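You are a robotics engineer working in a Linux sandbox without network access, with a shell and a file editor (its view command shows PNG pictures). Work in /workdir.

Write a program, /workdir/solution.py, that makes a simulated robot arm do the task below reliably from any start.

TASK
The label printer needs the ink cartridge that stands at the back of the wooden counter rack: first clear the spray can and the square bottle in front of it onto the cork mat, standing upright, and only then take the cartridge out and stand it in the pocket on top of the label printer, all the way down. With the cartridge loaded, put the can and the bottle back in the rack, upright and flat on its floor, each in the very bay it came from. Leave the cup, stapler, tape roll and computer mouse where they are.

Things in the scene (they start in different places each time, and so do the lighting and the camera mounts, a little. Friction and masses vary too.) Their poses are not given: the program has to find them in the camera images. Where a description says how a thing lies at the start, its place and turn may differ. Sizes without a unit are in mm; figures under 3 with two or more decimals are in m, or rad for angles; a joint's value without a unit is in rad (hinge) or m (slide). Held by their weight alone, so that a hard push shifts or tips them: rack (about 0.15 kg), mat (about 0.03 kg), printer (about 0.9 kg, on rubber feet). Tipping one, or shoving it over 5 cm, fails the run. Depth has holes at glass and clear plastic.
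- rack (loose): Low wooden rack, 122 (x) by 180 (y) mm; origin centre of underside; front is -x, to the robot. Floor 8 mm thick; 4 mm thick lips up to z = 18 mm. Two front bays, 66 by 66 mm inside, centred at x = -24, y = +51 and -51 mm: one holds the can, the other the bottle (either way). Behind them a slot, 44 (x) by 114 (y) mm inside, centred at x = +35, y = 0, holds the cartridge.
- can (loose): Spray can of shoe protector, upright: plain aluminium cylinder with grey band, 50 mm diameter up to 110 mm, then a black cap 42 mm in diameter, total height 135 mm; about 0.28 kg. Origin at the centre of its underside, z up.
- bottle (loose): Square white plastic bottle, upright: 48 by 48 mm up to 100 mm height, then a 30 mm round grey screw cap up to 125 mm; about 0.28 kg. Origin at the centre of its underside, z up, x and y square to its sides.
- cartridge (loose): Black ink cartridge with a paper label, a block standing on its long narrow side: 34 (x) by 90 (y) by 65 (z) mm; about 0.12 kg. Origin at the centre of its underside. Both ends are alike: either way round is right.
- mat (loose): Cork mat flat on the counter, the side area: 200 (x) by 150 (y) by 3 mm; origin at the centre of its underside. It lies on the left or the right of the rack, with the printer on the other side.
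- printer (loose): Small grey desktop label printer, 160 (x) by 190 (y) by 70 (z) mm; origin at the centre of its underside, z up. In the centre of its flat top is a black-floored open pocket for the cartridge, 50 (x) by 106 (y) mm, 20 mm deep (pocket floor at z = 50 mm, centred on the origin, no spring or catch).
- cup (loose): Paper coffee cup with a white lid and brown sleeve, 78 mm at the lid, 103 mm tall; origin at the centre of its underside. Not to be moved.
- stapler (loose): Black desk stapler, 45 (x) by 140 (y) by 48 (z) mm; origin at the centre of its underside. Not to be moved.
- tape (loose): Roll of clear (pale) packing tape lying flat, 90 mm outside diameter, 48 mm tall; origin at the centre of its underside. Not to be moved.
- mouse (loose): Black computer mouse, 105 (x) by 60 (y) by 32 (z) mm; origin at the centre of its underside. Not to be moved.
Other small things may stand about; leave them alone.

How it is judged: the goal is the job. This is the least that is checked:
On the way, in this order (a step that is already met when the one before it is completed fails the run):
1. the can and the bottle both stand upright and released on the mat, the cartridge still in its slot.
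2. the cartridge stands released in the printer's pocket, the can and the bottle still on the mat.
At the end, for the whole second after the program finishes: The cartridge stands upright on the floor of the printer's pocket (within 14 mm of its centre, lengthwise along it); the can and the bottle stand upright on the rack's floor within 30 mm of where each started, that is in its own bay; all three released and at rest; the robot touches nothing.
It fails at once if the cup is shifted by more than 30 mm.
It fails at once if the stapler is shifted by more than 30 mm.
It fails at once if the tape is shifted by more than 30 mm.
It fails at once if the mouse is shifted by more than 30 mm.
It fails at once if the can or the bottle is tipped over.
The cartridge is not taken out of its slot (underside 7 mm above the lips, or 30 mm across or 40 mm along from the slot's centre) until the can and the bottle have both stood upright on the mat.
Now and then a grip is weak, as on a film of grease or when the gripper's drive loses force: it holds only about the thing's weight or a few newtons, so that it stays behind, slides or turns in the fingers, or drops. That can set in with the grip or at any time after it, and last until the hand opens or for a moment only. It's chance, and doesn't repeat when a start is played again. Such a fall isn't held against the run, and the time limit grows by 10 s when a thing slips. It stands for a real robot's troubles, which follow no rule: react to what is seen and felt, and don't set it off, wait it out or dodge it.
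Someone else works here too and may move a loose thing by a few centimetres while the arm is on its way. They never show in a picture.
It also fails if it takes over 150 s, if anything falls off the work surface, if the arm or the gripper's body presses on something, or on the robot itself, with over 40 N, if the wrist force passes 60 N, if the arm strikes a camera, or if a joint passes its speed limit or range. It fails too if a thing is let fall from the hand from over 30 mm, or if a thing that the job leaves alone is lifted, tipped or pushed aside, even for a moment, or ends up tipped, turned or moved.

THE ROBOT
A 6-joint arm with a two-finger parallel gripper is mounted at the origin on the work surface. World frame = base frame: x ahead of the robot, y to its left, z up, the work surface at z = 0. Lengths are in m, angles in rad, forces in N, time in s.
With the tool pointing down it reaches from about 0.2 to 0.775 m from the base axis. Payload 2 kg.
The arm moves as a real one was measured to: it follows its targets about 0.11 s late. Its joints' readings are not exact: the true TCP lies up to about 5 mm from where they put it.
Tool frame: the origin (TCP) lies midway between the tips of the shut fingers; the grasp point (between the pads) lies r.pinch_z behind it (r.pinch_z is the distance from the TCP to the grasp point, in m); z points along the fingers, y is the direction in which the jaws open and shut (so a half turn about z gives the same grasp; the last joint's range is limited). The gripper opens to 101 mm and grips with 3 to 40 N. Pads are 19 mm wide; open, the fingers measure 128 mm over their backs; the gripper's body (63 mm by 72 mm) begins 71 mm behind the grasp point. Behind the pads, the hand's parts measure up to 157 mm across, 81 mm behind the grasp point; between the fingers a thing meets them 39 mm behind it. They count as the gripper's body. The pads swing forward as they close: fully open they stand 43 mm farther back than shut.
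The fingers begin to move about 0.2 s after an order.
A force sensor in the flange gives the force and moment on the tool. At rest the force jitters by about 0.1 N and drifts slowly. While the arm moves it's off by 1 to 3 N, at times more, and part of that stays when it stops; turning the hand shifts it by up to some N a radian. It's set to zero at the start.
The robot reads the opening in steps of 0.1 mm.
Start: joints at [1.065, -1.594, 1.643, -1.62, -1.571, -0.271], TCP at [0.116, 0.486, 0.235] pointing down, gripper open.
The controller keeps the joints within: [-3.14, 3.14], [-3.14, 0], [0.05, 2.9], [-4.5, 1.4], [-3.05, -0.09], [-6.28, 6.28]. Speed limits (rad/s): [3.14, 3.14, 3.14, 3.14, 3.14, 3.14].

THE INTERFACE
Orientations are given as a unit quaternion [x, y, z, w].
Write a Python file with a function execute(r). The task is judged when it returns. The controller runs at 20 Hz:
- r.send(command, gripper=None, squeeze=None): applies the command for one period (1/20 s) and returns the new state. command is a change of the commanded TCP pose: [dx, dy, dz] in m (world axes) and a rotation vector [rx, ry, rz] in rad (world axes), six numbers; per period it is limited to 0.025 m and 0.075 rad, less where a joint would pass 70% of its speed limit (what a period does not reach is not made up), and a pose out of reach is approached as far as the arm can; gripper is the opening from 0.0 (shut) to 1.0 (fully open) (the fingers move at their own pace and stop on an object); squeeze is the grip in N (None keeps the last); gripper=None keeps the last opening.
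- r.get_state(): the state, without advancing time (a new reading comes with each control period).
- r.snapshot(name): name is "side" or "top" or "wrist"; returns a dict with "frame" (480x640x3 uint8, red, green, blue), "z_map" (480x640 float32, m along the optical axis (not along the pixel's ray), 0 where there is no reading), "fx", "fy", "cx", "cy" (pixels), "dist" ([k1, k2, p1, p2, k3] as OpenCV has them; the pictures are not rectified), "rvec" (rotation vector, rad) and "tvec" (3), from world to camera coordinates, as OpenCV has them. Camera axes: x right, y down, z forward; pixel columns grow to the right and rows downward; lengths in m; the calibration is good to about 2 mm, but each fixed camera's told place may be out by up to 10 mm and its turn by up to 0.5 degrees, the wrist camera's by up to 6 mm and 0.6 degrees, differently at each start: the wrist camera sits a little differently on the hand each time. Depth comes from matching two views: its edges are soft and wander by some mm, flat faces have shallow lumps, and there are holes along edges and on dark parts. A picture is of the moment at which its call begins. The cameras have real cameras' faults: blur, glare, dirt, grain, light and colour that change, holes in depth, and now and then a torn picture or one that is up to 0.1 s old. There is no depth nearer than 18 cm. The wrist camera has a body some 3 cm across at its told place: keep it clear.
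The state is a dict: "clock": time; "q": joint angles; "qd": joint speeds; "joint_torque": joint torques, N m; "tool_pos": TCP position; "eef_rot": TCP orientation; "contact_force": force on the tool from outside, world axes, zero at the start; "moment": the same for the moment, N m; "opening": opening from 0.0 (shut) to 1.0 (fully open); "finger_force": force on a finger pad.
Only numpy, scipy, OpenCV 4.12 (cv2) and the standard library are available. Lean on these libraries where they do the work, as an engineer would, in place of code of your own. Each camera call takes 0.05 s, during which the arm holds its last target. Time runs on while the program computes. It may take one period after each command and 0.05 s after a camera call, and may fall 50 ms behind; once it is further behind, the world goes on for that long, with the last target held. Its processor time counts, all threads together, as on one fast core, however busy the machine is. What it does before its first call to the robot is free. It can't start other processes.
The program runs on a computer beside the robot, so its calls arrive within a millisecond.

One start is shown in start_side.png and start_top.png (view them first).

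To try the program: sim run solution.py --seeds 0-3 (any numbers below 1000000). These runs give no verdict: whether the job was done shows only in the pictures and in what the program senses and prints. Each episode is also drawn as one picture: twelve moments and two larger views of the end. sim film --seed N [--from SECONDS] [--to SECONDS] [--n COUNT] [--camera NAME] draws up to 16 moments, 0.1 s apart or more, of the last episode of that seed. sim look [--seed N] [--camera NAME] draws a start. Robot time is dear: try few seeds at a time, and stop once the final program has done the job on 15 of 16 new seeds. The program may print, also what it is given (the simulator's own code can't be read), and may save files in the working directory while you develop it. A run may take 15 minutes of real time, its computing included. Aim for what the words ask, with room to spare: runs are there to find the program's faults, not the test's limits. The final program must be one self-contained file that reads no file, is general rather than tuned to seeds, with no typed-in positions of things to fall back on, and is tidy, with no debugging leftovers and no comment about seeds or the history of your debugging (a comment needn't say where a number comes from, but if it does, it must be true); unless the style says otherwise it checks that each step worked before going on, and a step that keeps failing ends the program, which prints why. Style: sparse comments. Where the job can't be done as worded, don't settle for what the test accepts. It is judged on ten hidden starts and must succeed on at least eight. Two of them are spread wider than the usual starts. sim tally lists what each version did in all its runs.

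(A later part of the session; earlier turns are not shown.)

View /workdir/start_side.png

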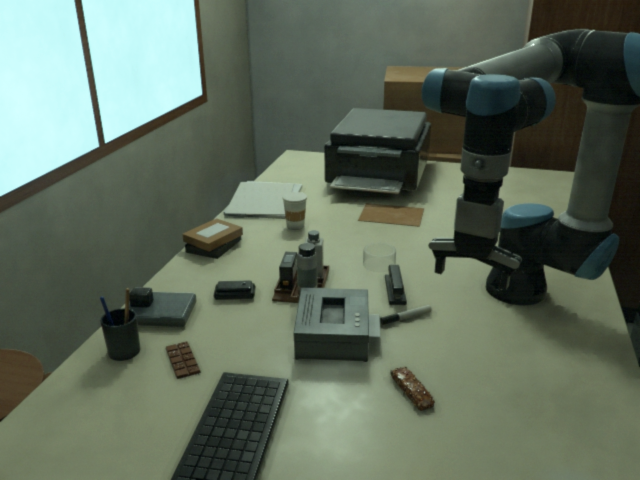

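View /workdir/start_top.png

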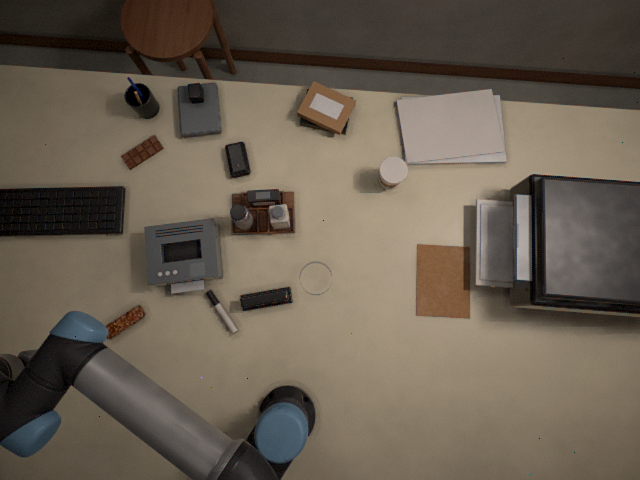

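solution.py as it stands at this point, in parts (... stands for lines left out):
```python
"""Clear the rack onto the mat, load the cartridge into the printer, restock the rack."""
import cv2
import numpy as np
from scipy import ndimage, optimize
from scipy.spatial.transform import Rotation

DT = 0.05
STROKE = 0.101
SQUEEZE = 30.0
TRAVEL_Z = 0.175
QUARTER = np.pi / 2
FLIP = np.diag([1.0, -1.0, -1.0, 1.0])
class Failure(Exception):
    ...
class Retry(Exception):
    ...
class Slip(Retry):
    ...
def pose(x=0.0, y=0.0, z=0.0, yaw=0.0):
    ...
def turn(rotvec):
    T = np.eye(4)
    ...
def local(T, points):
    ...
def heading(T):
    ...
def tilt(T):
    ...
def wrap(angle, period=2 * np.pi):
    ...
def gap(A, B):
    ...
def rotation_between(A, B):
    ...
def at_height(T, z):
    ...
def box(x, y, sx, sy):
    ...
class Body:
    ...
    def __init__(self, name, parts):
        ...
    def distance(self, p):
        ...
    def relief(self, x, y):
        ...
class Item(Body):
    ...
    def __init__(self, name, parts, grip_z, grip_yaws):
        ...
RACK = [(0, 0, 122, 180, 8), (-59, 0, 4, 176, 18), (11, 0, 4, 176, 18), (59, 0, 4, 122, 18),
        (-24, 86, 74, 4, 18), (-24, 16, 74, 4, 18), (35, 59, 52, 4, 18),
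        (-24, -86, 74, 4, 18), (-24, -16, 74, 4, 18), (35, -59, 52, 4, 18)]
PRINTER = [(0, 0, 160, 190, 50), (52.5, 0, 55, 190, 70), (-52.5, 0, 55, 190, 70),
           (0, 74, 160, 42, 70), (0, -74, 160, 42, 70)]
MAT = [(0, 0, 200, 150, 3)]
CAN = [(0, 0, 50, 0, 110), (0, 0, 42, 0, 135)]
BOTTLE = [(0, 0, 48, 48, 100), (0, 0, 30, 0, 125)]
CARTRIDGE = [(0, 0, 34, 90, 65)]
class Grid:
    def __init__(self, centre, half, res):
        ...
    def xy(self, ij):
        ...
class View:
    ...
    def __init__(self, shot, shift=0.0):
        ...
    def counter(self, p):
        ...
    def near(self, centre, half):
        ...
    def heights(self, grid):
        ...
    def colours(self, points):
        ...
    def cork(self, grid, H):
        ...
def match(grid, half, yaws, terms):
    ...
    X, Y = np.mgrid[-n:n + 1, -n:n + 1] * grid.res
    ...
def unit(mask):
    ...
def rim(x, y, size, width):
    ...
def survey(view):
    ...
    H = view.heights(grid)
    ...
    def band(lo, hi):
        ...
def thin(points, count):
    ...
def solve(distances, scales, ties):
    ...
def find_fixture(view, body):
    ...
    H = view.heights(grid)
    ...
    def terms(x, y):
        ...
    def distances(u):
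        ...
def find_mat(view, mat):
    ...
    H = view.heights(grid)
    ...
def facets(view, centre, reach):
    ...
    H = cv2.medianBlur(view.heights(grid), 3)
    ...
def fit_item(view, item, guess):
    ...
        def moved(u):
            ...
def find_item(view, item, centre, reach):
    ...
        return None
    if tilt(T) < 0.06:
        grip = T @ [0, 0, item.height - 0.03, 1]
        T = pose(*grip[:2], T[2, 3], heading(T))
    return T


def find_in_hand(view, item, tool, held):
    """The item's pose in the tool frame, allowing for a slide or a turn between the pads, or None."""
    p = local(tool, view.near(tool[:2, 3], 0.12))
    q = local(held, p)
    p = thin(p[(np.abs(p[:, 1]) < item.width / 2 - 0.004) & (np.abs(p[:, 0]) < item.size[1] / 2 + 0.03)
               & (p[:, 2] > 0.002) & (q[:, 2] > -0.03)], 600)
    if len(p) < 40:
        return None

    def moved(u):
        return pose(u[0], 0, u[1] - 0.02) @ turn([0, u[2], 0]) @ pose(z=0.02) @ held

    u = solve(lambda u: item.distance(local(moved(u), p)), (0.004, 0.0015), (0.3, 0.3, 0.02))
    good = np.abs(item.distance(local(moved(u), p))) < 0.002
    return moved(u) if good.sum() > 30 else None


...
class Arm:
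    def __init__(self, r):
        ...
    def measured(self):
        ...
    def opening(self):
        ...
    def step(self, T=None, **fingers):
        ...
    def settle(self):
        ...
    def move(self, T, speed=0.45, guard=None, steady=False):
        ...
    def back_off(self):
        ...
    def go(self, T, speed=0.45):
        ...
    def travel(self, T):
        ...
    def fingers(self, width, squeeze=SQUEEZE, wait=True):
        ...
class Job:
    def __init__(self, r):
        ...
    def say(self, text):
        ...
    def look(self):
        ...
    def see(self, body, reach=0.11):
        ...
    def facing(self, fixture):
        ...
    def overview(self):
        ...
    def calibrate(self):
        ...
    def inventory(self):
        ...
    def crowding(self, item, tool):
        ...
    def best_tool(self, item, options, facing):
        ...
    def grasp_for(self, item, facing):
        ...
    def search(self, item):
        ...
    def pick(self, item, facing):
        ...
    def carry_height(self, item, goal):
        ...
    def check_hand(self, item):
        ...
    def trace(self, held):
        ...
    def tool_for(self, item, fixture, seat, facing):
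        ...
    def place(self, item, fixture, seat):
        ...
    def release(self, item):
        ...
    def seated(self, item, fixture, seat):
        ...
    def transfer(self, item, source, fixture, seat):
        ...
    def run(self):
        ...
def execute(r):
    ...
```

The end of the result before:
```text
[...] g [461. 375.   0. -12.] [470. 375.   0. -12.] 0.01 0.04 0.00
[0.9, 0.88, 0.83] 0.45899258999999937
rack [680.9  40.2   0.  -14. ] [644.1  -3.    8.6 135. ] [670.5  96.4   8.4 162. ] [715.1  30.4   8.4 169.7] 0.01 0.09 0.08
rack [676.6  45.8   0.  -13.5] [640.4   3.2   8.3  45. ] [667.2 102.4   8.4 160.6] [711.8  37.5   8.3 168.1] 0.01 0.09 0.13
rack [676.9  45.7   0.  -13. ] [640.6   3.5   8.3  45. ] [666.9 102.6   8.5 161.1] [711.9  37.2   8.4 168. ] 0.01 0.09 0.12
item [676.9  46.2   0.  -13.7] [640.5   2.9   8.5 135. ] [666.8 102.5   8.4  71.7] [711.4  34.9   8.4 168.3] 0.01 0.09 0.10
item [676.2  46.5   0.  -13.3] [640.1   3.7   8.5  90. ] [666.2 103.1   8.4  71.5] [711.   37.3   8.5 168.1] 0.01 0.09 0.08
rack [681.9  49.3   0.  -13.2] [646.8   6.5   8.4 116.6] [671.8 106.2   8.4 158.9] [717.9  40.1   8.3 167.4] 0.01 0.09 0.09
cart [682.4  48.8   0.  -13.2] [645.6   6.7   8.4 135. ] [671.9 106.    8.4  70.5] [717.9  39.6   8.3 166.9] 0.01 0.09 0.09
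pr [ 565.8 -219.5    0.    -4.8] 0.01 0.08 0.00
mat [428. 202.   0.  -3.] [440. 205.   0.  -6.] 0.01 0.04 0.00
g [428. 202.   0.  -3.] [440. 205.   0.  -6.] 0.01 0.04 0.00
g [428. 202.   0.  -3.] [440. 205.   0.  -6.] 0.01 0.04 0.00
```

```bash
cd /workdir; cat solution.py harness.py > dev.py; sim run dev.py --seeds 0-1
```

```text
seed 0: ran (12.93 s, 0.68 s of it while the program computed)
  peaks (forces smoothed over 0.04 s; joint_speed as a share of its limit): {'wrist_N': 2.5, 'joint_speed': 0.63}
  printed:
     11.6 s  stopped: the arm cannot reach [0.635 0.075 0.2  ]
    d/r_68017.pkl mount [0. 0. 0.] [0. 0. 0.]
seed 1: ran (65.52 s, 1.67 s of it while the program computed)
  peaks (forces smoothed over 0.04 s; joint_speed as a share of its limit): {'wrist_N': 11.39, 'joint_speed': 0.69}
  printed:
     11.9 s    in hand [-0.7  0.  19.7] -0.6
     14.4 s    in hand [-1.9  0.  17.1] -0.9
     14.4 s    mat 10.6
     15.6 s    in hand [17.3  0.  18.4] 11.0
     15.6 s    mat 0.0
     16.8 s    down at 0.7
     18.3 s    seated [-0.3 -2.1 -0.3]
     18.3 s  the can stands on the mat
     23.6 s    in hand [-0.4  0.   6.2] -0.4
     25.7 s    in hand [-0.6  0.   7. ] -0.2
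     25.7 s    mat 0.0
     26.7 s    in hand [16.2  0.  19.1] 12.1
     26.7 s    mat 0.0
     27.9 s    down at 0.3
     29.4 s    seated [-0.3 -1.3 -0.4]
     29.4 s  the bottle stands on the mat
     35.3 s    in hand [-4.1  0.  24.1] -5.4
     37.4 s    in hand [30.8  0.  48.6] 27.1
     37.5 s    printer 6.1
     38.0 s    in hand [29.9  0.  37.9] 31.2
     38.1 s    printer 0.7
     40.1 s    down at 0.9
     41.7 s    seated [1.3 0.6 0.3]
     41.7 s  the cartridge stands on the printer
     47.0 s    in hand [-0.5  0.   6.3] -0.3
     49.2 s    in hand [-0.9  0.  26.2] -0.8
     49.3 s    rack 1.9
     50.0 s    in hand [14.4  0.  27.8] 9.7
     50.1 s    rack 0.7
     51.7 s    down at 0.6
     53.3 s    seated [ 0.8 -0.3 -0.3]
     53.3 s  the bottle stands on the rack
     58.0 s    in hand [-0.9  0.  26.6] -0.6
     60.0 s    in hand [ 0.1  0.  10.5] -0.2
     60.1 s    rack 1.0
     60.8 s    in hand [ 4.   0.  26.4] 2.1
     60.9 s    rack 0.5
     62.5 s    down at 0.3
     64.1 s    seated [ 1.3 -0.3 -0.3]
     64.1 s  the can stands on the rack
     64.1 s  done
    d/r_49983.pkl mount [1.4 3.4 0. ] [ 1.2 -0.3  0.9]
seed 0 drawn, picture: /workdir/pics/film_11_0.png
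seed 1 drawn, picture: /workdir/pics/film_11_1.png
2 run
```

```bash
cd /workdir; cat > show.py <<'E'
from solution import *
import pickle,sys
np.set_printoptions(suppress=True,linewidth=200)
def load(n): return pickle.load(open(f'd/r_{n}.pkl','rb'))
def hv(w,lo=-.01,hi=.2):
    z=w['z_map']; H=np.zeros(z.shape)
    try: H[z>0]=View(w).points[:,2]
    except Retry: pass
    h=cv2.applyColorMap(np.clip((H-lo)/(hi-lo)*255,0,255).astype('u1'),cv2.COLORMAP_TURBO); h[z==0]=0
    return h
def sheet(shots,name='m.png',cols=3,sc=1):
    ims=[]
    for n,st,w,_ in shots:
        im=np.vstack([w['frame'][...,::-1],hv(w)]).copy(); cv2.putText(im,'%.1f'%st['clock'],(5,30),0,1,(0,0,255),2); ims.append(cv2.resize(im,None,fx=sc,fy=sc))
    while len(ims)%cols: ims.append(ims[0]*0)
    cv2.imwrite(name,np.vstack([np.hstack(ims[i:i+cols]) for i in range(0,len(ims),cols)]))
E
python3 -c "
from show import *
s,l=load(68017)
for st,c,k in l[::4]: print(round(st['clock'],2),st['q'].round(2),st['tool_pos'].round(4),c.round(3))
s,l=load(49983)
h=[x for x in s if x[3]['held'] is not None]
sheet([h[i] for i in (0,2,6,8,11,14)])
for st,c,k in l:
  if 9.5<st['clock']<11.3 or 15.6<st['clock']<17.6: print(round(st['clock'],2),st['tool_pos'][2].round(4),st['contact_force'].round(1),round(st['opening']*101,1),round(st['finger_force'],1),st['moment'].round(2))
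"
```

View /workdir/m.png

View /workdir/pics/film_11_1.png

```text
0.61 [ 1.06 -1.59  1.64 -1.62 -1.57 -0.27] [0.1163 0.4863 0.235 ] [ 0.    -0.    -0.     0.     0.     0.002]
0.81 [ 1.06 -1.6   1.65 -1.62 -1.57 -0.3 ] [0.1191 0.4841 0.2348] [ 0.002 -0.002 -0.     0.     0.     0.014]
1.01 [ 1.03 -1.61  1.66 -1.62 -1.57 -0.39] [0.1297 0.4757 0.2341] [ 0.004 -0.004 -0.     0.     0.     0.026]
1.21 [ 0.98 -1.63  1.69 -1.62 -1.57 -0.55] [0.1484 0.4609 0.2328] [ 0.006 -0.005 -0.     0.     0.     0.038]
1.41 [ 0.91 -1.66  1.71 -1.63 -1.57 -0.78] [0.1748 0.4401 0.2311] [ 0.008 -0.006 -0.001  0.     0.     0.048]
1.61 [ 0.81 -1.68  1.74 -1.63 -1.57 -1.06] [0.2077 0.4141 0.2289] [ 0.009 -0.008 -0.001  0.     0.     0.056]
1.81 [ 0.7  -1.7   1.76 -1.63 -1.57 -1.4 ] [0.2462 0.3837 0.2263] [ 0.011 -0.008 -0.001  0.     0.     0.063]
2.01 [ 0.58 -1.71  1.78 -1.64 -1.57 -1.77] [0.289  0.3498 0.2234] [ 0.011 -0.009 -0.001  0.     0.     0.067]
2.21 [ 0.46 -1.69  1.77 -1.65 -1.57 -2.17] [0.3346 0.3137 0.2203] [ 0.012 -0.009 -0.001  0.     0.     0.069]
2.41 [ 0.34 -1.66  1.75 -1.66 -1.57 -2.56] [0.3815 0.2765 0.2172] [ 0.012 -0.009 -0.001  0.     0.     0.069]
2.61 [ 0.23 -1.61  1.72 -1.67 -1.57 -2.94] [0.4283 0.2394 0.214 ] [ 0.011 -0.009 -0.001  0.     0.     0.067]
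2.81 [ 0.14 -1.55  1.66 -1.68 -1.57 -3.3 ] [0.4733 0.2036 0.211 ] [ 0.011 -0.008 -0.001  0.     0.     0.063]
3.01 [ 0.07 -1.49  1.6  -1.69 -1.57 -3.62] [0.5152 0.1703 0.2082] [ 0.009 -0.008 -0.001  0.     0.     0.056]
3.21 [ 0.01 -1.42  1.53 -1.68 -1.57 -3.9 ] [0.5523 0.1407 0.2056] [ 0.008 -0.006 -0.001  0.     0.     0.048]
3.41 [-0.03 -1.36  1.46 -1.68 -1.57 -4.13] [0.5837 0.1158 0.2035] [ 0.006 -0.005 -0.     0.     0.     0.038]
3.61 [-0.06 -1.31  1.4  -1.67 -1.57 -4.3 ] [0.6082 0.0963 0.2018] [ 0.004 -0.004 -0.     0.     0.     0.026]
3.81 [-0.08 -1.27  1.36 -1.66 -1.57 -4.42] [0.625  0.0829 0.2006] [ 0.002 -0.002 -0.     0.     0.     0.014]
4.01 [-0.09 -1.25  1.34 -1.66 -1.57 -4.48] [0.6335 0.0761 0.2   ] [ 0.    -0.    -0.     0.     0.     0.002]
4.21 [-0.09 -1.25  1.33 -1.65 -1.57 -4.49] [0.635 0.075 0.2  ] [0. 0. 0. 0. 0. 0.]
4.58 [-0.09 -1.25  1.33 -1.65 -1.57 -4.5 ] [0.635 0.075 0.2  ] [0.    0.    0.    0.    0.    0.015]
4.78 [-0.09 -1.25  1.33 -1.65 -1.57 -4.57] [0.635 0.075 0.2  ] [0.    0.    0.    0.    0.    0.037]
4.97 [-0.09 -1.25  1.33 -1.65 -1.57 -4.72] [0.635 0.075 0.2  ] [ 0.     0.     0.    -0.     0.     0.054]
5.17 [-0.09 -1.25  1.33 -1.65 -1.57 -4.95] [0.635 0.075 0.2  ] [ 0.     0.     0.    -0.     0.     0.065]
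5.38 [-0.09 -1.25  1.33 -1.65 -1.57 -5.21] [0.635 0.075 0.2  ] [ 0.     0.     0.    -0.     0.     0.068]
5.58 [-0.09 -1.25  1.33 -1.65 -1.57 -5.48] [0.635 0.075 0.2  ] [ 0.     0.     0.    -0.     0.     0.063]
5.78 [-0.09 -1.25  1.33 -1.65 -1.57 -5.72] [0.635 0.075 0.2  ] [ 0.     0.     0.    -0.     0.     0.051]
5.97 [-0.09 -1.25  1.33 -1.65 -1.57 -5.92] [0.635 0.075 0.2  ] [ 0.     0.     0.    -0.     0.     0.032]
6.17 [-0.09 -1.25  1.33 -1.65 -1.57 -6.03] [0.635 0.075 0.2  ] [ 0.     0.     0.    -0.     0.     0.009]
6.38 [-0.09 -1.25  1.33 -1.65 -1.57 -6.06] [0.635 0.075 0.2  ] [0. 0. 0. 0. 0. 0.]
6.68 [-0.09 -1.25  1.33 -1.65 -1.57 -6.06] [0.635 0.075 0.2  ] [ 0.     0.     0.    -0.     0.     0.009]
6.88 [-0.09 -1.25  1.33 -1.65 -1.57 -6.11] [0.635 0.075 0.2  ] [ 0.     0.     0.    -0.     0.     0.032]
7.08 [-0.09 -1.25  1.33 -1.65 -1.57 -6.24] [0.6351 0.0764 0.2   ] [ 0.     0.     0.    -0.     0.     0.051]
7.28 [-0.   -1.22  1.29 -1.64 -1.61 -6.28] [0.6365 0.1201 0.2   ] [0.    0.    0.    0.    0.    0.063]
7.48 [ 0.13 -1.19  1.25 -1.63 -1.67 -6.28] [0.6307 0.1863 0.2   ] [0.    0.    0.    0.    0.    0.068]
7.68 [ 0.27 -1.16  1.22 -1.63 -1.73 -6.28] [0.6148 0.2555 0.2001] [0.    0.    0.    0.    0.    0.065]
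7.88 [ 0.4  -1.14  1.2  -1.63 -1.79 -6.28] [0.5913 0.3181 0.2003] [0.    0.    0.    0.    0.    0.054]
8.08 [ 0.51 -1.13  1.19 -1.63 -1.84 -6.28] [0.5662 0.3669 0.2005] [0.    0.    0.    0.    0.    0.037]
8.28 [ 0.58 -1.12  1.19 -1.63 -1.87 -6.28] [0.5471 0.3973 0.2006] [0.    0.    0.    0.    0.    0.015]
8.48 [ 0.6  -1.12  1.19 -1.63 -1.88 -6.28] [0.5398 0.4079 0.2007] [0. 0. 0. 0. 0. 0.]
8.68 [ 0.6  -1.12  1.19 -1.63 -1.88 -6.28] [0.5396 0.4083 0.2007] [ 0.    -0.001 -0.     0.001  0.001  0.003]
8.88 [ 0.6  -1.13  1.2  -1.63 -1.88 -6.28] [0.5356 0.4061 0.2006] [ 0.003 -0.011 -0.     0.007  0.009  0.022]
9.08 [ 0.6  -1.16  1.24 -1.63 -1.88 -6.28] [0.5212 0.3982 0.2008] [ 0.005 -0.018 -0.     0.011  0.014  0.036]
9.28 [ 0.61 -1.2   1.3  -1.62 -1.89 -6.28] [0.4982 0.3865 0.201 ] [ 0.006 -0.021 -0.     0.012  0.016  0.041]
9.48 [ 0.62 -1.25  1.36 -1.61 -1.89 -6.28] [0.4715 0.374  0.2013] [ 0.005 -0.018 -0.     0.011  0.014  0.036]
9.68 [ 0.64 -1.3   1.42 -1.61 -1.9  -6.28] [0.4477 0.3635 0.2015] [ 0.003 -0.011 -0.     0.007  0.009  0.022]
9.88 [ 0.65 -1.33  1.45 -1.6  -1.91 -6.28] [0.4336 0.3574 0.2016] [ 0.    -0.001 -0.     0.001  0.001  0.003]
10.08 [ 0.65 -1.33  1.46 -1.6  -1.91 -6.28] [0.4311 0.3563 0.2016] [0. 0. 0. 0. 0. 0.]
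10.28 [ 0.65 -1.33  1.46 -1.6  -1.91 -6.28] [0.4309 0.3563 0.2015] [ 0.004 -0.005 -0.     0.005  0.004  0.011]
10.48 [ 0.65 -1.33  1.46 -1.6  -1.91 -6.28] [0.4296 0.3565 0.2015] [ 0.009 -0.013 -0.     0.013  0.01   0.027]
10.68 [ 0.65 -1.34  1.47 -1.6  -1.91 -6.28] [0.4265 0.3569 0.2016] [ 0.012 -0.017 -0.     0.017  0.013  0.036]
10.88 [ 0.66 -1.34  1.48 -1.6  -1.91 -6.28] [0.4222 0.3572 0.2016] [ 0.012 -0.017 -0.     0.017  0.013  0.036]
11.08 [ 0.67 -1.35  1.49 -1.61 -1.91 -6.28] [0.4174 0.3573 0.2017] [ 0.009 -0.013 -0.     0.013  0.01   0.027]
11.28 [ 0.67 -1.36  1.49 -1.61 -1.91 -6.28] [0.4137 0.3573 0.2017] [ 0.004 -0.005 -0.     0.005  0.004  0.011]
11.48 [ 0.67 -1.36  1.5  -1.61 -1.91 -6.28] [0.4122 0.3573 0.2018] [0. 0. 0. 0. 0. 0.]
9.54 0.1616 [-9.1  8.5  1. ] 86.0 0.0 [ 0.05  0.05 -0.16]
9.59 0.1575 [-9.1  8.4  1.4] 86.0 0.0 [ 0.06  0.05 -0.14]
9.64 0.1525 [-9.1  7.   0.3] 86.0 0.0 [ 0.06  0.05 -0.15]
9.69 0.1467 [-7.8  8.2  1.3] 86.0 0.0 [ 0.05  0.05 -0.14]
9.74 0.1404 [-8.6  7.2  1.4] 86.0 0.0 [ 0.04  0.05 -0.17]
9.79 0.1337 [-9.3  6.3  1.3] 86.0 0.0 [ 0.05  0.05 -0.17]
9.84 0.1269 [-8.7  7.1  0.9] 86.0 0.0 [ 0.05  0.05 -0.16]
9.89 0.1202 [-9.   7.5 -0.1] 86.0 0.0 [ 0.06  0.06 -0.16]
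9.94 0.1139 [-9.1  7.2 -0.7] 86.0 0.0 [ 0.05  0.05 -0.16]
9.99 0.1081 [-9.2  7.7 -1.1] 86.0 0.0 [ 0.06  0.06 -0.17]
10.04 0.1031 [-7.7  7.1  0.7] 86.0 0.0 [ 0.04  0.04 -0.14]
10.09 0.099 [-8.1  7.6 -0.4] 86.0 0.0 [ 0.06  0.05 -0.17]
10.14 0.0959 [-7.9  6.9  0.6] 86.0 0.0 [ 0.05  0.05 -0.14]
10.19 0.0941 [-7.9  8.2  0.5] 86.0 0.0 [ 0.05  0.04 -0.13]
10.24 0.0932 [-8.6  7.3 -0.1] 86.0 0.0 [ 0.06  0.05 -0.15]
10.29 0.0929 [-8.3  7.2 -0.1] 86.0 0.0 [ 0.06  0.04 -0.14]
10.34 0.0928 [-8.5  7.4 -0.1] 86.0 0.0 [ 0.05  0.05 -0.14]
10.39 0.0928 [-8.7  7.3 -0.4] 81.0 0.0 [ 0.05  0.04 -0.14]
10.44 0.0927 [-8.4  7.3 -0. ] 74.8 0.0 [ 0.04  0.02 -0.14]
10.49 0.0927 [-8.7  7.3 -0.3] 68.3 0.0 [ 0.05  0.04 -0.15]
10.54 0.0928 [-8.6  7.3 -0.1] 61.9 0.0 [ 0.05  0.04 -0.14]
10.59 0.0928 [-8.7  7.4 -0.2] 55.6 0.0 [ 0.05  0.03 -0.15]
10.64 0.0928 [-13.    5.8   6.7] 49.3 6.6 [-0.2   0.92 -0.12]
10.69 0.0931 [-8.8  6.5  2.5] 48.3 31.5 [-0.15  0.1  -0.14]
10.74 0.0931 [-8.6  6.8  3.9] 48.3 31.6 [-0.1   0.12 -0.15]
10.79 0.0931 [-8.7  6.7  3.9] 48.3 31.6 [-0.09  0.12 -0.14]
10.84 0.0931 [-8.5  6.7  2.9] 48.3 31.6 [-0.1   0.04 -0.15]
10.89 0.0933 [-8.1  7.3 -2.2] 48.3 31.1 [ 0.   -0.07 -0.14]
10.94 0.0937 [-8.8  7.8 -3.8] 48.3 31.0 [ 0.08  0.09 -0.16]
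10.99 0.0953 [-8.2  7.5 -3.7] 48.3 31.0 [ 0.06  0.07 -0.14]
11.04 0.098 [-9.4  7.5 -3.8] 48.3 31.0 [ 0.08  0.05 -0.14]
11.09 0.1016 [-9.9  7.1 -3.8] 48.3 31.0 [ 0.06  0.06 -0.16]
11.14 0.1061 [-8.9  7.4 -4.5] 48.3 31.0 [ 0.06  0.05 -0.15]
11.19 0.1112 [-9.4  7.8 -2.9] 48.3 31.0 [ 0.06  0.05 -0.15]
11.24 0.1167 [-9.1  8.2 -3.7] 48.3 31.0 [ 0.07  0.06 -0.15]
11.29 0.1225 [-9.   7.6 -3.6] 48.3 31.0 [ 0.06  0.05 -0.15]
15.69 0.1038 [-2.8 -1.1 -3. ] 48.3 31.0 [0.01 0.02 0.  ]
15.74 0.1037 [-3.2 -0.7 -2.8] 48.3 31.0 [0.03 0.02 0.  ]
15.79 0.1032 [-3.1 -0.8 -2.9] 48.3 31.0 [0.02 0.02 0.01]
15.84 0.1024 [-3.6 -1.2 -3. ] 48.3 31.0 [0.02 0.03 0.01]
15.89 0.1011 [-3.8 -0.8 -3.5] 48.3 31.0 [0.01 0.04 0.  ]
15.94 0.0995 [-2.8 -1.1 -2.5] 48.3 31.0 [0.02 0.01 0.01]
15.99 0.0978 [-3.7 -1.4 -2.7] 48.3 31.0 [0.02 0.02 0.01]
16.04 0.096 [-3.9 -1.2 -3. ] 48.3 31.0 [ 0.02  0.01 -0.  ]
16.09 0.0945 [-3.5 -1.8 -2.8] 48.3 31.0 [ 0.02  0.   -0.01]
16.14 0.0932 [-3.3 -1.5 -3.3] 48.3 31.0 [0.02 0.01 0.  ]
16.19 0.0924 [-3.5 -1.  -2.9] 48.3 31.0 [0.02 0.02 0.  ]
16.24 0.0918 [-3.4 -0.4 -2.3] 48.3 31.0 [0.02 0.01 0.01]
16.29 0.0912 [-3.2 -0.3 -2.4] 48.3 31.0 [0.02 0.01 0.02]
16.34 0.0906 [-3.2 -0.9 -2.6] 48.3 31.0 [0.03 0.02 0.01]
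16.39 0.09 [-3.3 -0.9 -2.8] 48.3 31.0 [0.03 0.02 0.02]
16.44 0.0895 [-3.3 -0.9 -2.5] 48.3 31.0 [0.02 0.01 0.02]
16.49 0.0889 [-3.5 -0.7 -2.6] 48.3 31.0 [0.02 0.01 0.01]
16.54 0.0885 [-5.1  0.3  7.5] 48.3 31.8 [0.57 0.73 0.03]
16.59 0.0884 [-6.5  1.6 13.2] 48.3 32.3 [1.17 1.41 0.03]
16.64 0.0885 [-5.2  1.2  5.2] 48.3 31.6 [0.82 0.91 0.03]
16.69 0.0886 [-4.5  0.1  1.6] 48.3 31.3 [0.43 0.47 0.02]
16.74 0.0886 [-4.2  0.1  0.7] 48.3 31.2 [0.32 0.33 0.02]
16.79 0.0887 [-4.3 -0.3  0.4] 48.3 31.2 [0.23 0.26 0.02]
16.84 0.0887 [-4.2 -0.5  0.2] 48.3 31.2 [0.21 0.24 0.02]
16.89 0.0887 [-4.  -0.3  0.3] 48.3 31.2 [0.21 0.23 0.02]
16.94 0.0887 [-4.2 -0.4  0.4] 48.3 31.2 [0.19 0.24 0.02]
16.99 0.0887 [-4.1 -0.4  0.1] 48.3 31.2 [0.2  0.24 0.02]
17.04 0.0887 [-4.3 -0.7  0.1] 48.3 31.2 [0.21 0.23 0.01]
17.09 0.0887 [-3.7 -0.8  0.7] 53.5 0.0 [0.04 0.02 0.03]
17.14 0.0887 [-3.8 -0.5  0.8] 59.8 0.0 [0.02 0.02 0.02]
17.19 0.0888 [-3.8 -0.2  0.8] 66.1 0.0 [0.03 0.02 0.02]
17.24 0.0888 [-3.6 -0.2  0.9] 72.5 0.0 [0.04 0.02 0.03]
17.29 0.0888 [-3.7 -0.4  0.9] 78.8 0.0 [0.04 0.02 0.03]
17.34 0.0888 [-3.9 -0.4  0.7] 84.8 0.0 [0.03 0.02 0.02]
17.39 0.0888 [-3.5 -0.5  0.7] 86.0 0.0 [0.02 0.01 0.01]
17.44 0.0888 [-3.6 -0.4  0.7] 86.0 0.0 [0.03 0.   0.02]
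17.49 0.0888 [-3.4 -0.4  0.7] 86.0 0.0 [0.02 0.   0.01]
17.54 0.0888 [-3.7 -0.1  0.5] 86.0 0.0 [0.03 0.01 0.03]
17.59 0.0894 [-3.1  0.  -0.3] 86.0 0.0 [ 0.01 -0.    0.02]
```

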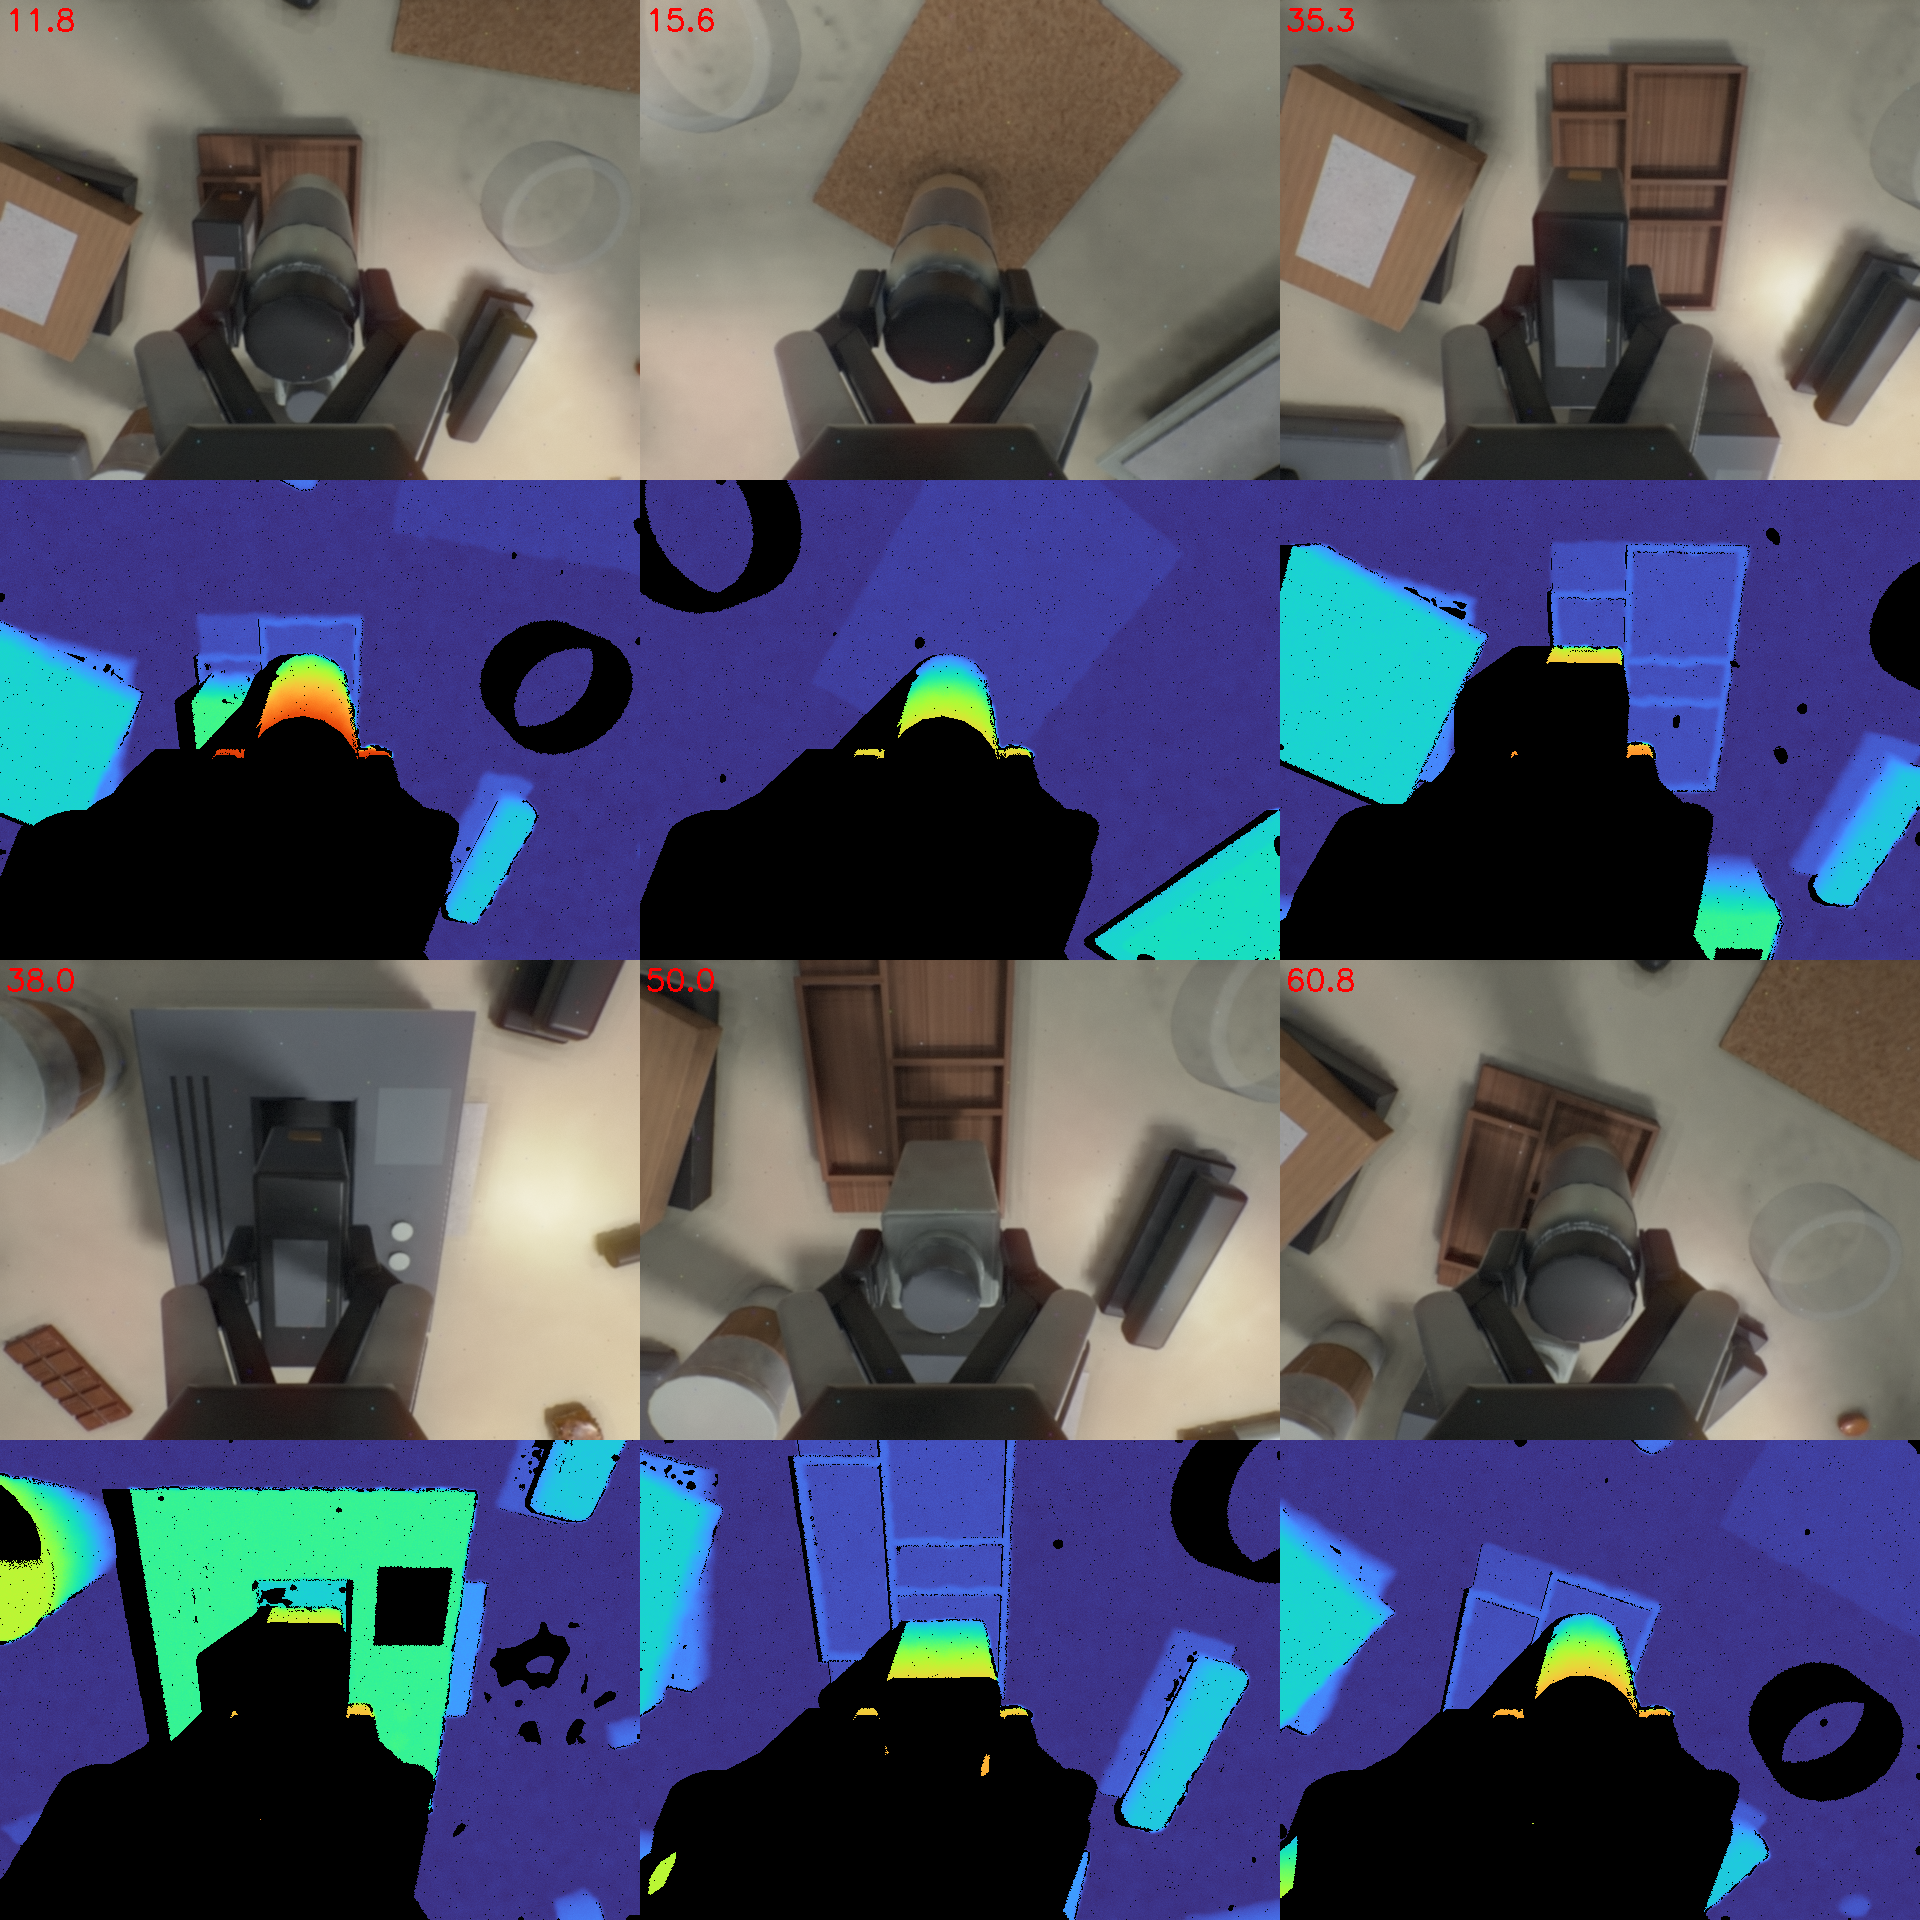

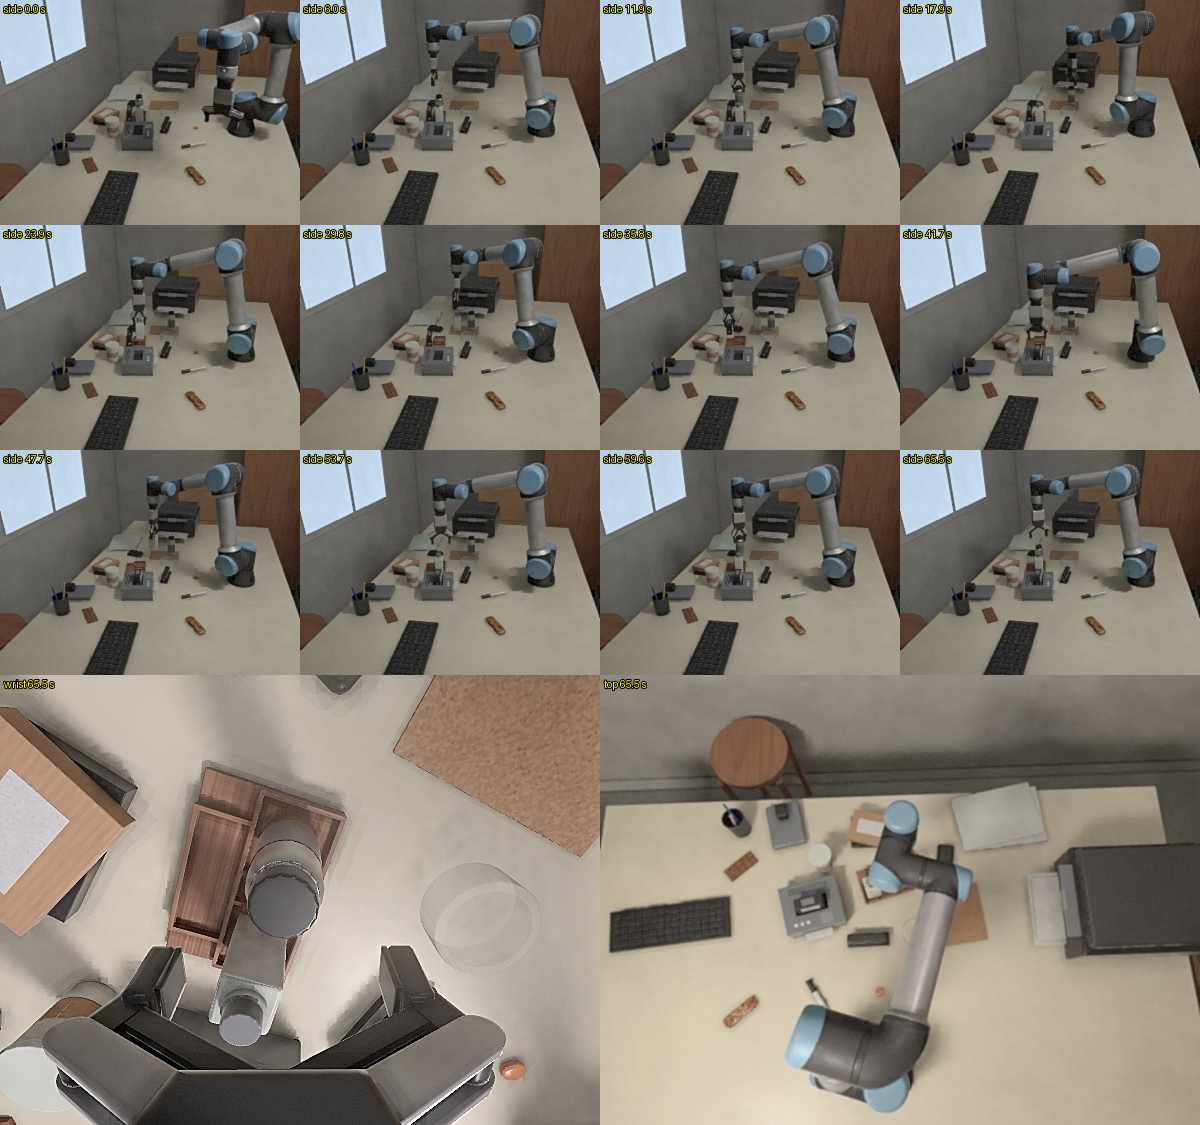

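```bash
cd /workdir; cat > ed.py <<'E'
import re
def sub(a,b,f='solution.py'):
    s=open(f).read(); assert s.count(a)==1,(s.count(a),a); open(f,'w').write(s.replace(a,b))
def between(a,z,b,f='solution.py'):
    s=open(f).read(); i=s.index(a); j=s.index(z,i+1); open(f,'w').write(s[:i]+b+s[j:])
E
cat > e1.py <<'E'
from ed import *
between('def find_in_hand','# Motion.','''def find_in_hand(view, item, tool):
    """The held item's pose in the tool frame, from the face it shows the camera, or None."""
    half = item.size[1] / 2
    x, y, z = local(tool, view.near(tool[:2, 3], 0.12)).T
    strip = (np.abs(y) < 0.008) & (np.abs(x - half) < 0.03) & (z > 0) & (z < item.grip_z + 0.05)
    x, z = x[strip], z[strip]
    face = z < item.grip_z - 0.004
    for _ in range(2):
        if face.sum() < 40:
            return None
        slope, start = stats.theilslopes(thin(x[face], 200), thin(z[face], 200), method="joint")[:2]
        on = np.sort(z[np.abs(x - start - slope * z) < 0.0015])
        ends = np.flatnonzero((on[8:] - on[:-8] > 0.004) & (on[8:] > item.grip_z))
        if len(on) < 30:
            return None
        bottom = on[ends[0] if len(ends) else -5]
        face = z < bottom - 0.004
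    return pose(start + slope * bottom, 0, bottom) @ turn([0, np.arctan(slope), 0]) @ pose(-half) @ FLIP


''')
sub('ndimage, optimize','ndimage, optimize, stats')
E
python3 e1.py; python3 -c "
from show import *
s,l=load(49983)
j=Job(type('r',(),{'get_state':lambda s:l[0][0]})())
h=[x for x in s if x[3]['held'] is not None]
for k,(n,st,w,d) in enumerate(h):
    it=[j.can,j.bottle,j.cartridge,j.bottle,j.can][k//3]
    T=find_in_hand(View(w,d['target'][:3,:3]@d['mount']),it,d['target'])
    print(it.name,(T[:3,3]*1e3).round(1),np.degrees(T[0,2]).round(1),(d['held'][:3,3]*1e3).round(1))
"
```

```text
can [-0.6  0.  83.7] 0.1 [ 0. -0. 86.]
can [-1.7  0.  85.5] 0.4 [ 0. -0. 86.]
can [-1.8  0.  85.8] 0.7 [ 0. -0. 86.]
bottle [-0.4  0.  74.1] 0.3 [ 0.  0. 76.]
bottle [-0.3  0.  72.8] -0.3 [ 0.  0. 76.]
bottle [-0.3  0.  72.9] -0.3 [ 0.  0. 76.]
cartridge [ 0.5  0.  23.2] -0.9 [ 0.  0. 27.]
cartridge [ 0.1  0.  22.2] -1.0 [ 0.  0. 27.]
cartridge [-0.2  0.  24.1] -0.1 [ 0.  0. 27.]
bottle [-0.3  0.  73.5] -0.1 [-0.  0. 76.]
bottle [-0.2  0.  71.6] 0.4 [-0.  0. 76.]
bottle [ 0.3  0.  73.2] -0.1 [-0.  0. 76.]
can [-0.5  0.  82. ] -0.1 [ 0.  0. 86.]
can [-0.1  0.  82.5] 0.1 [ 0.  0. 86.]
can [ 0.2  0.  85.1] -0.1 [ 0.  0. 86.]
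```

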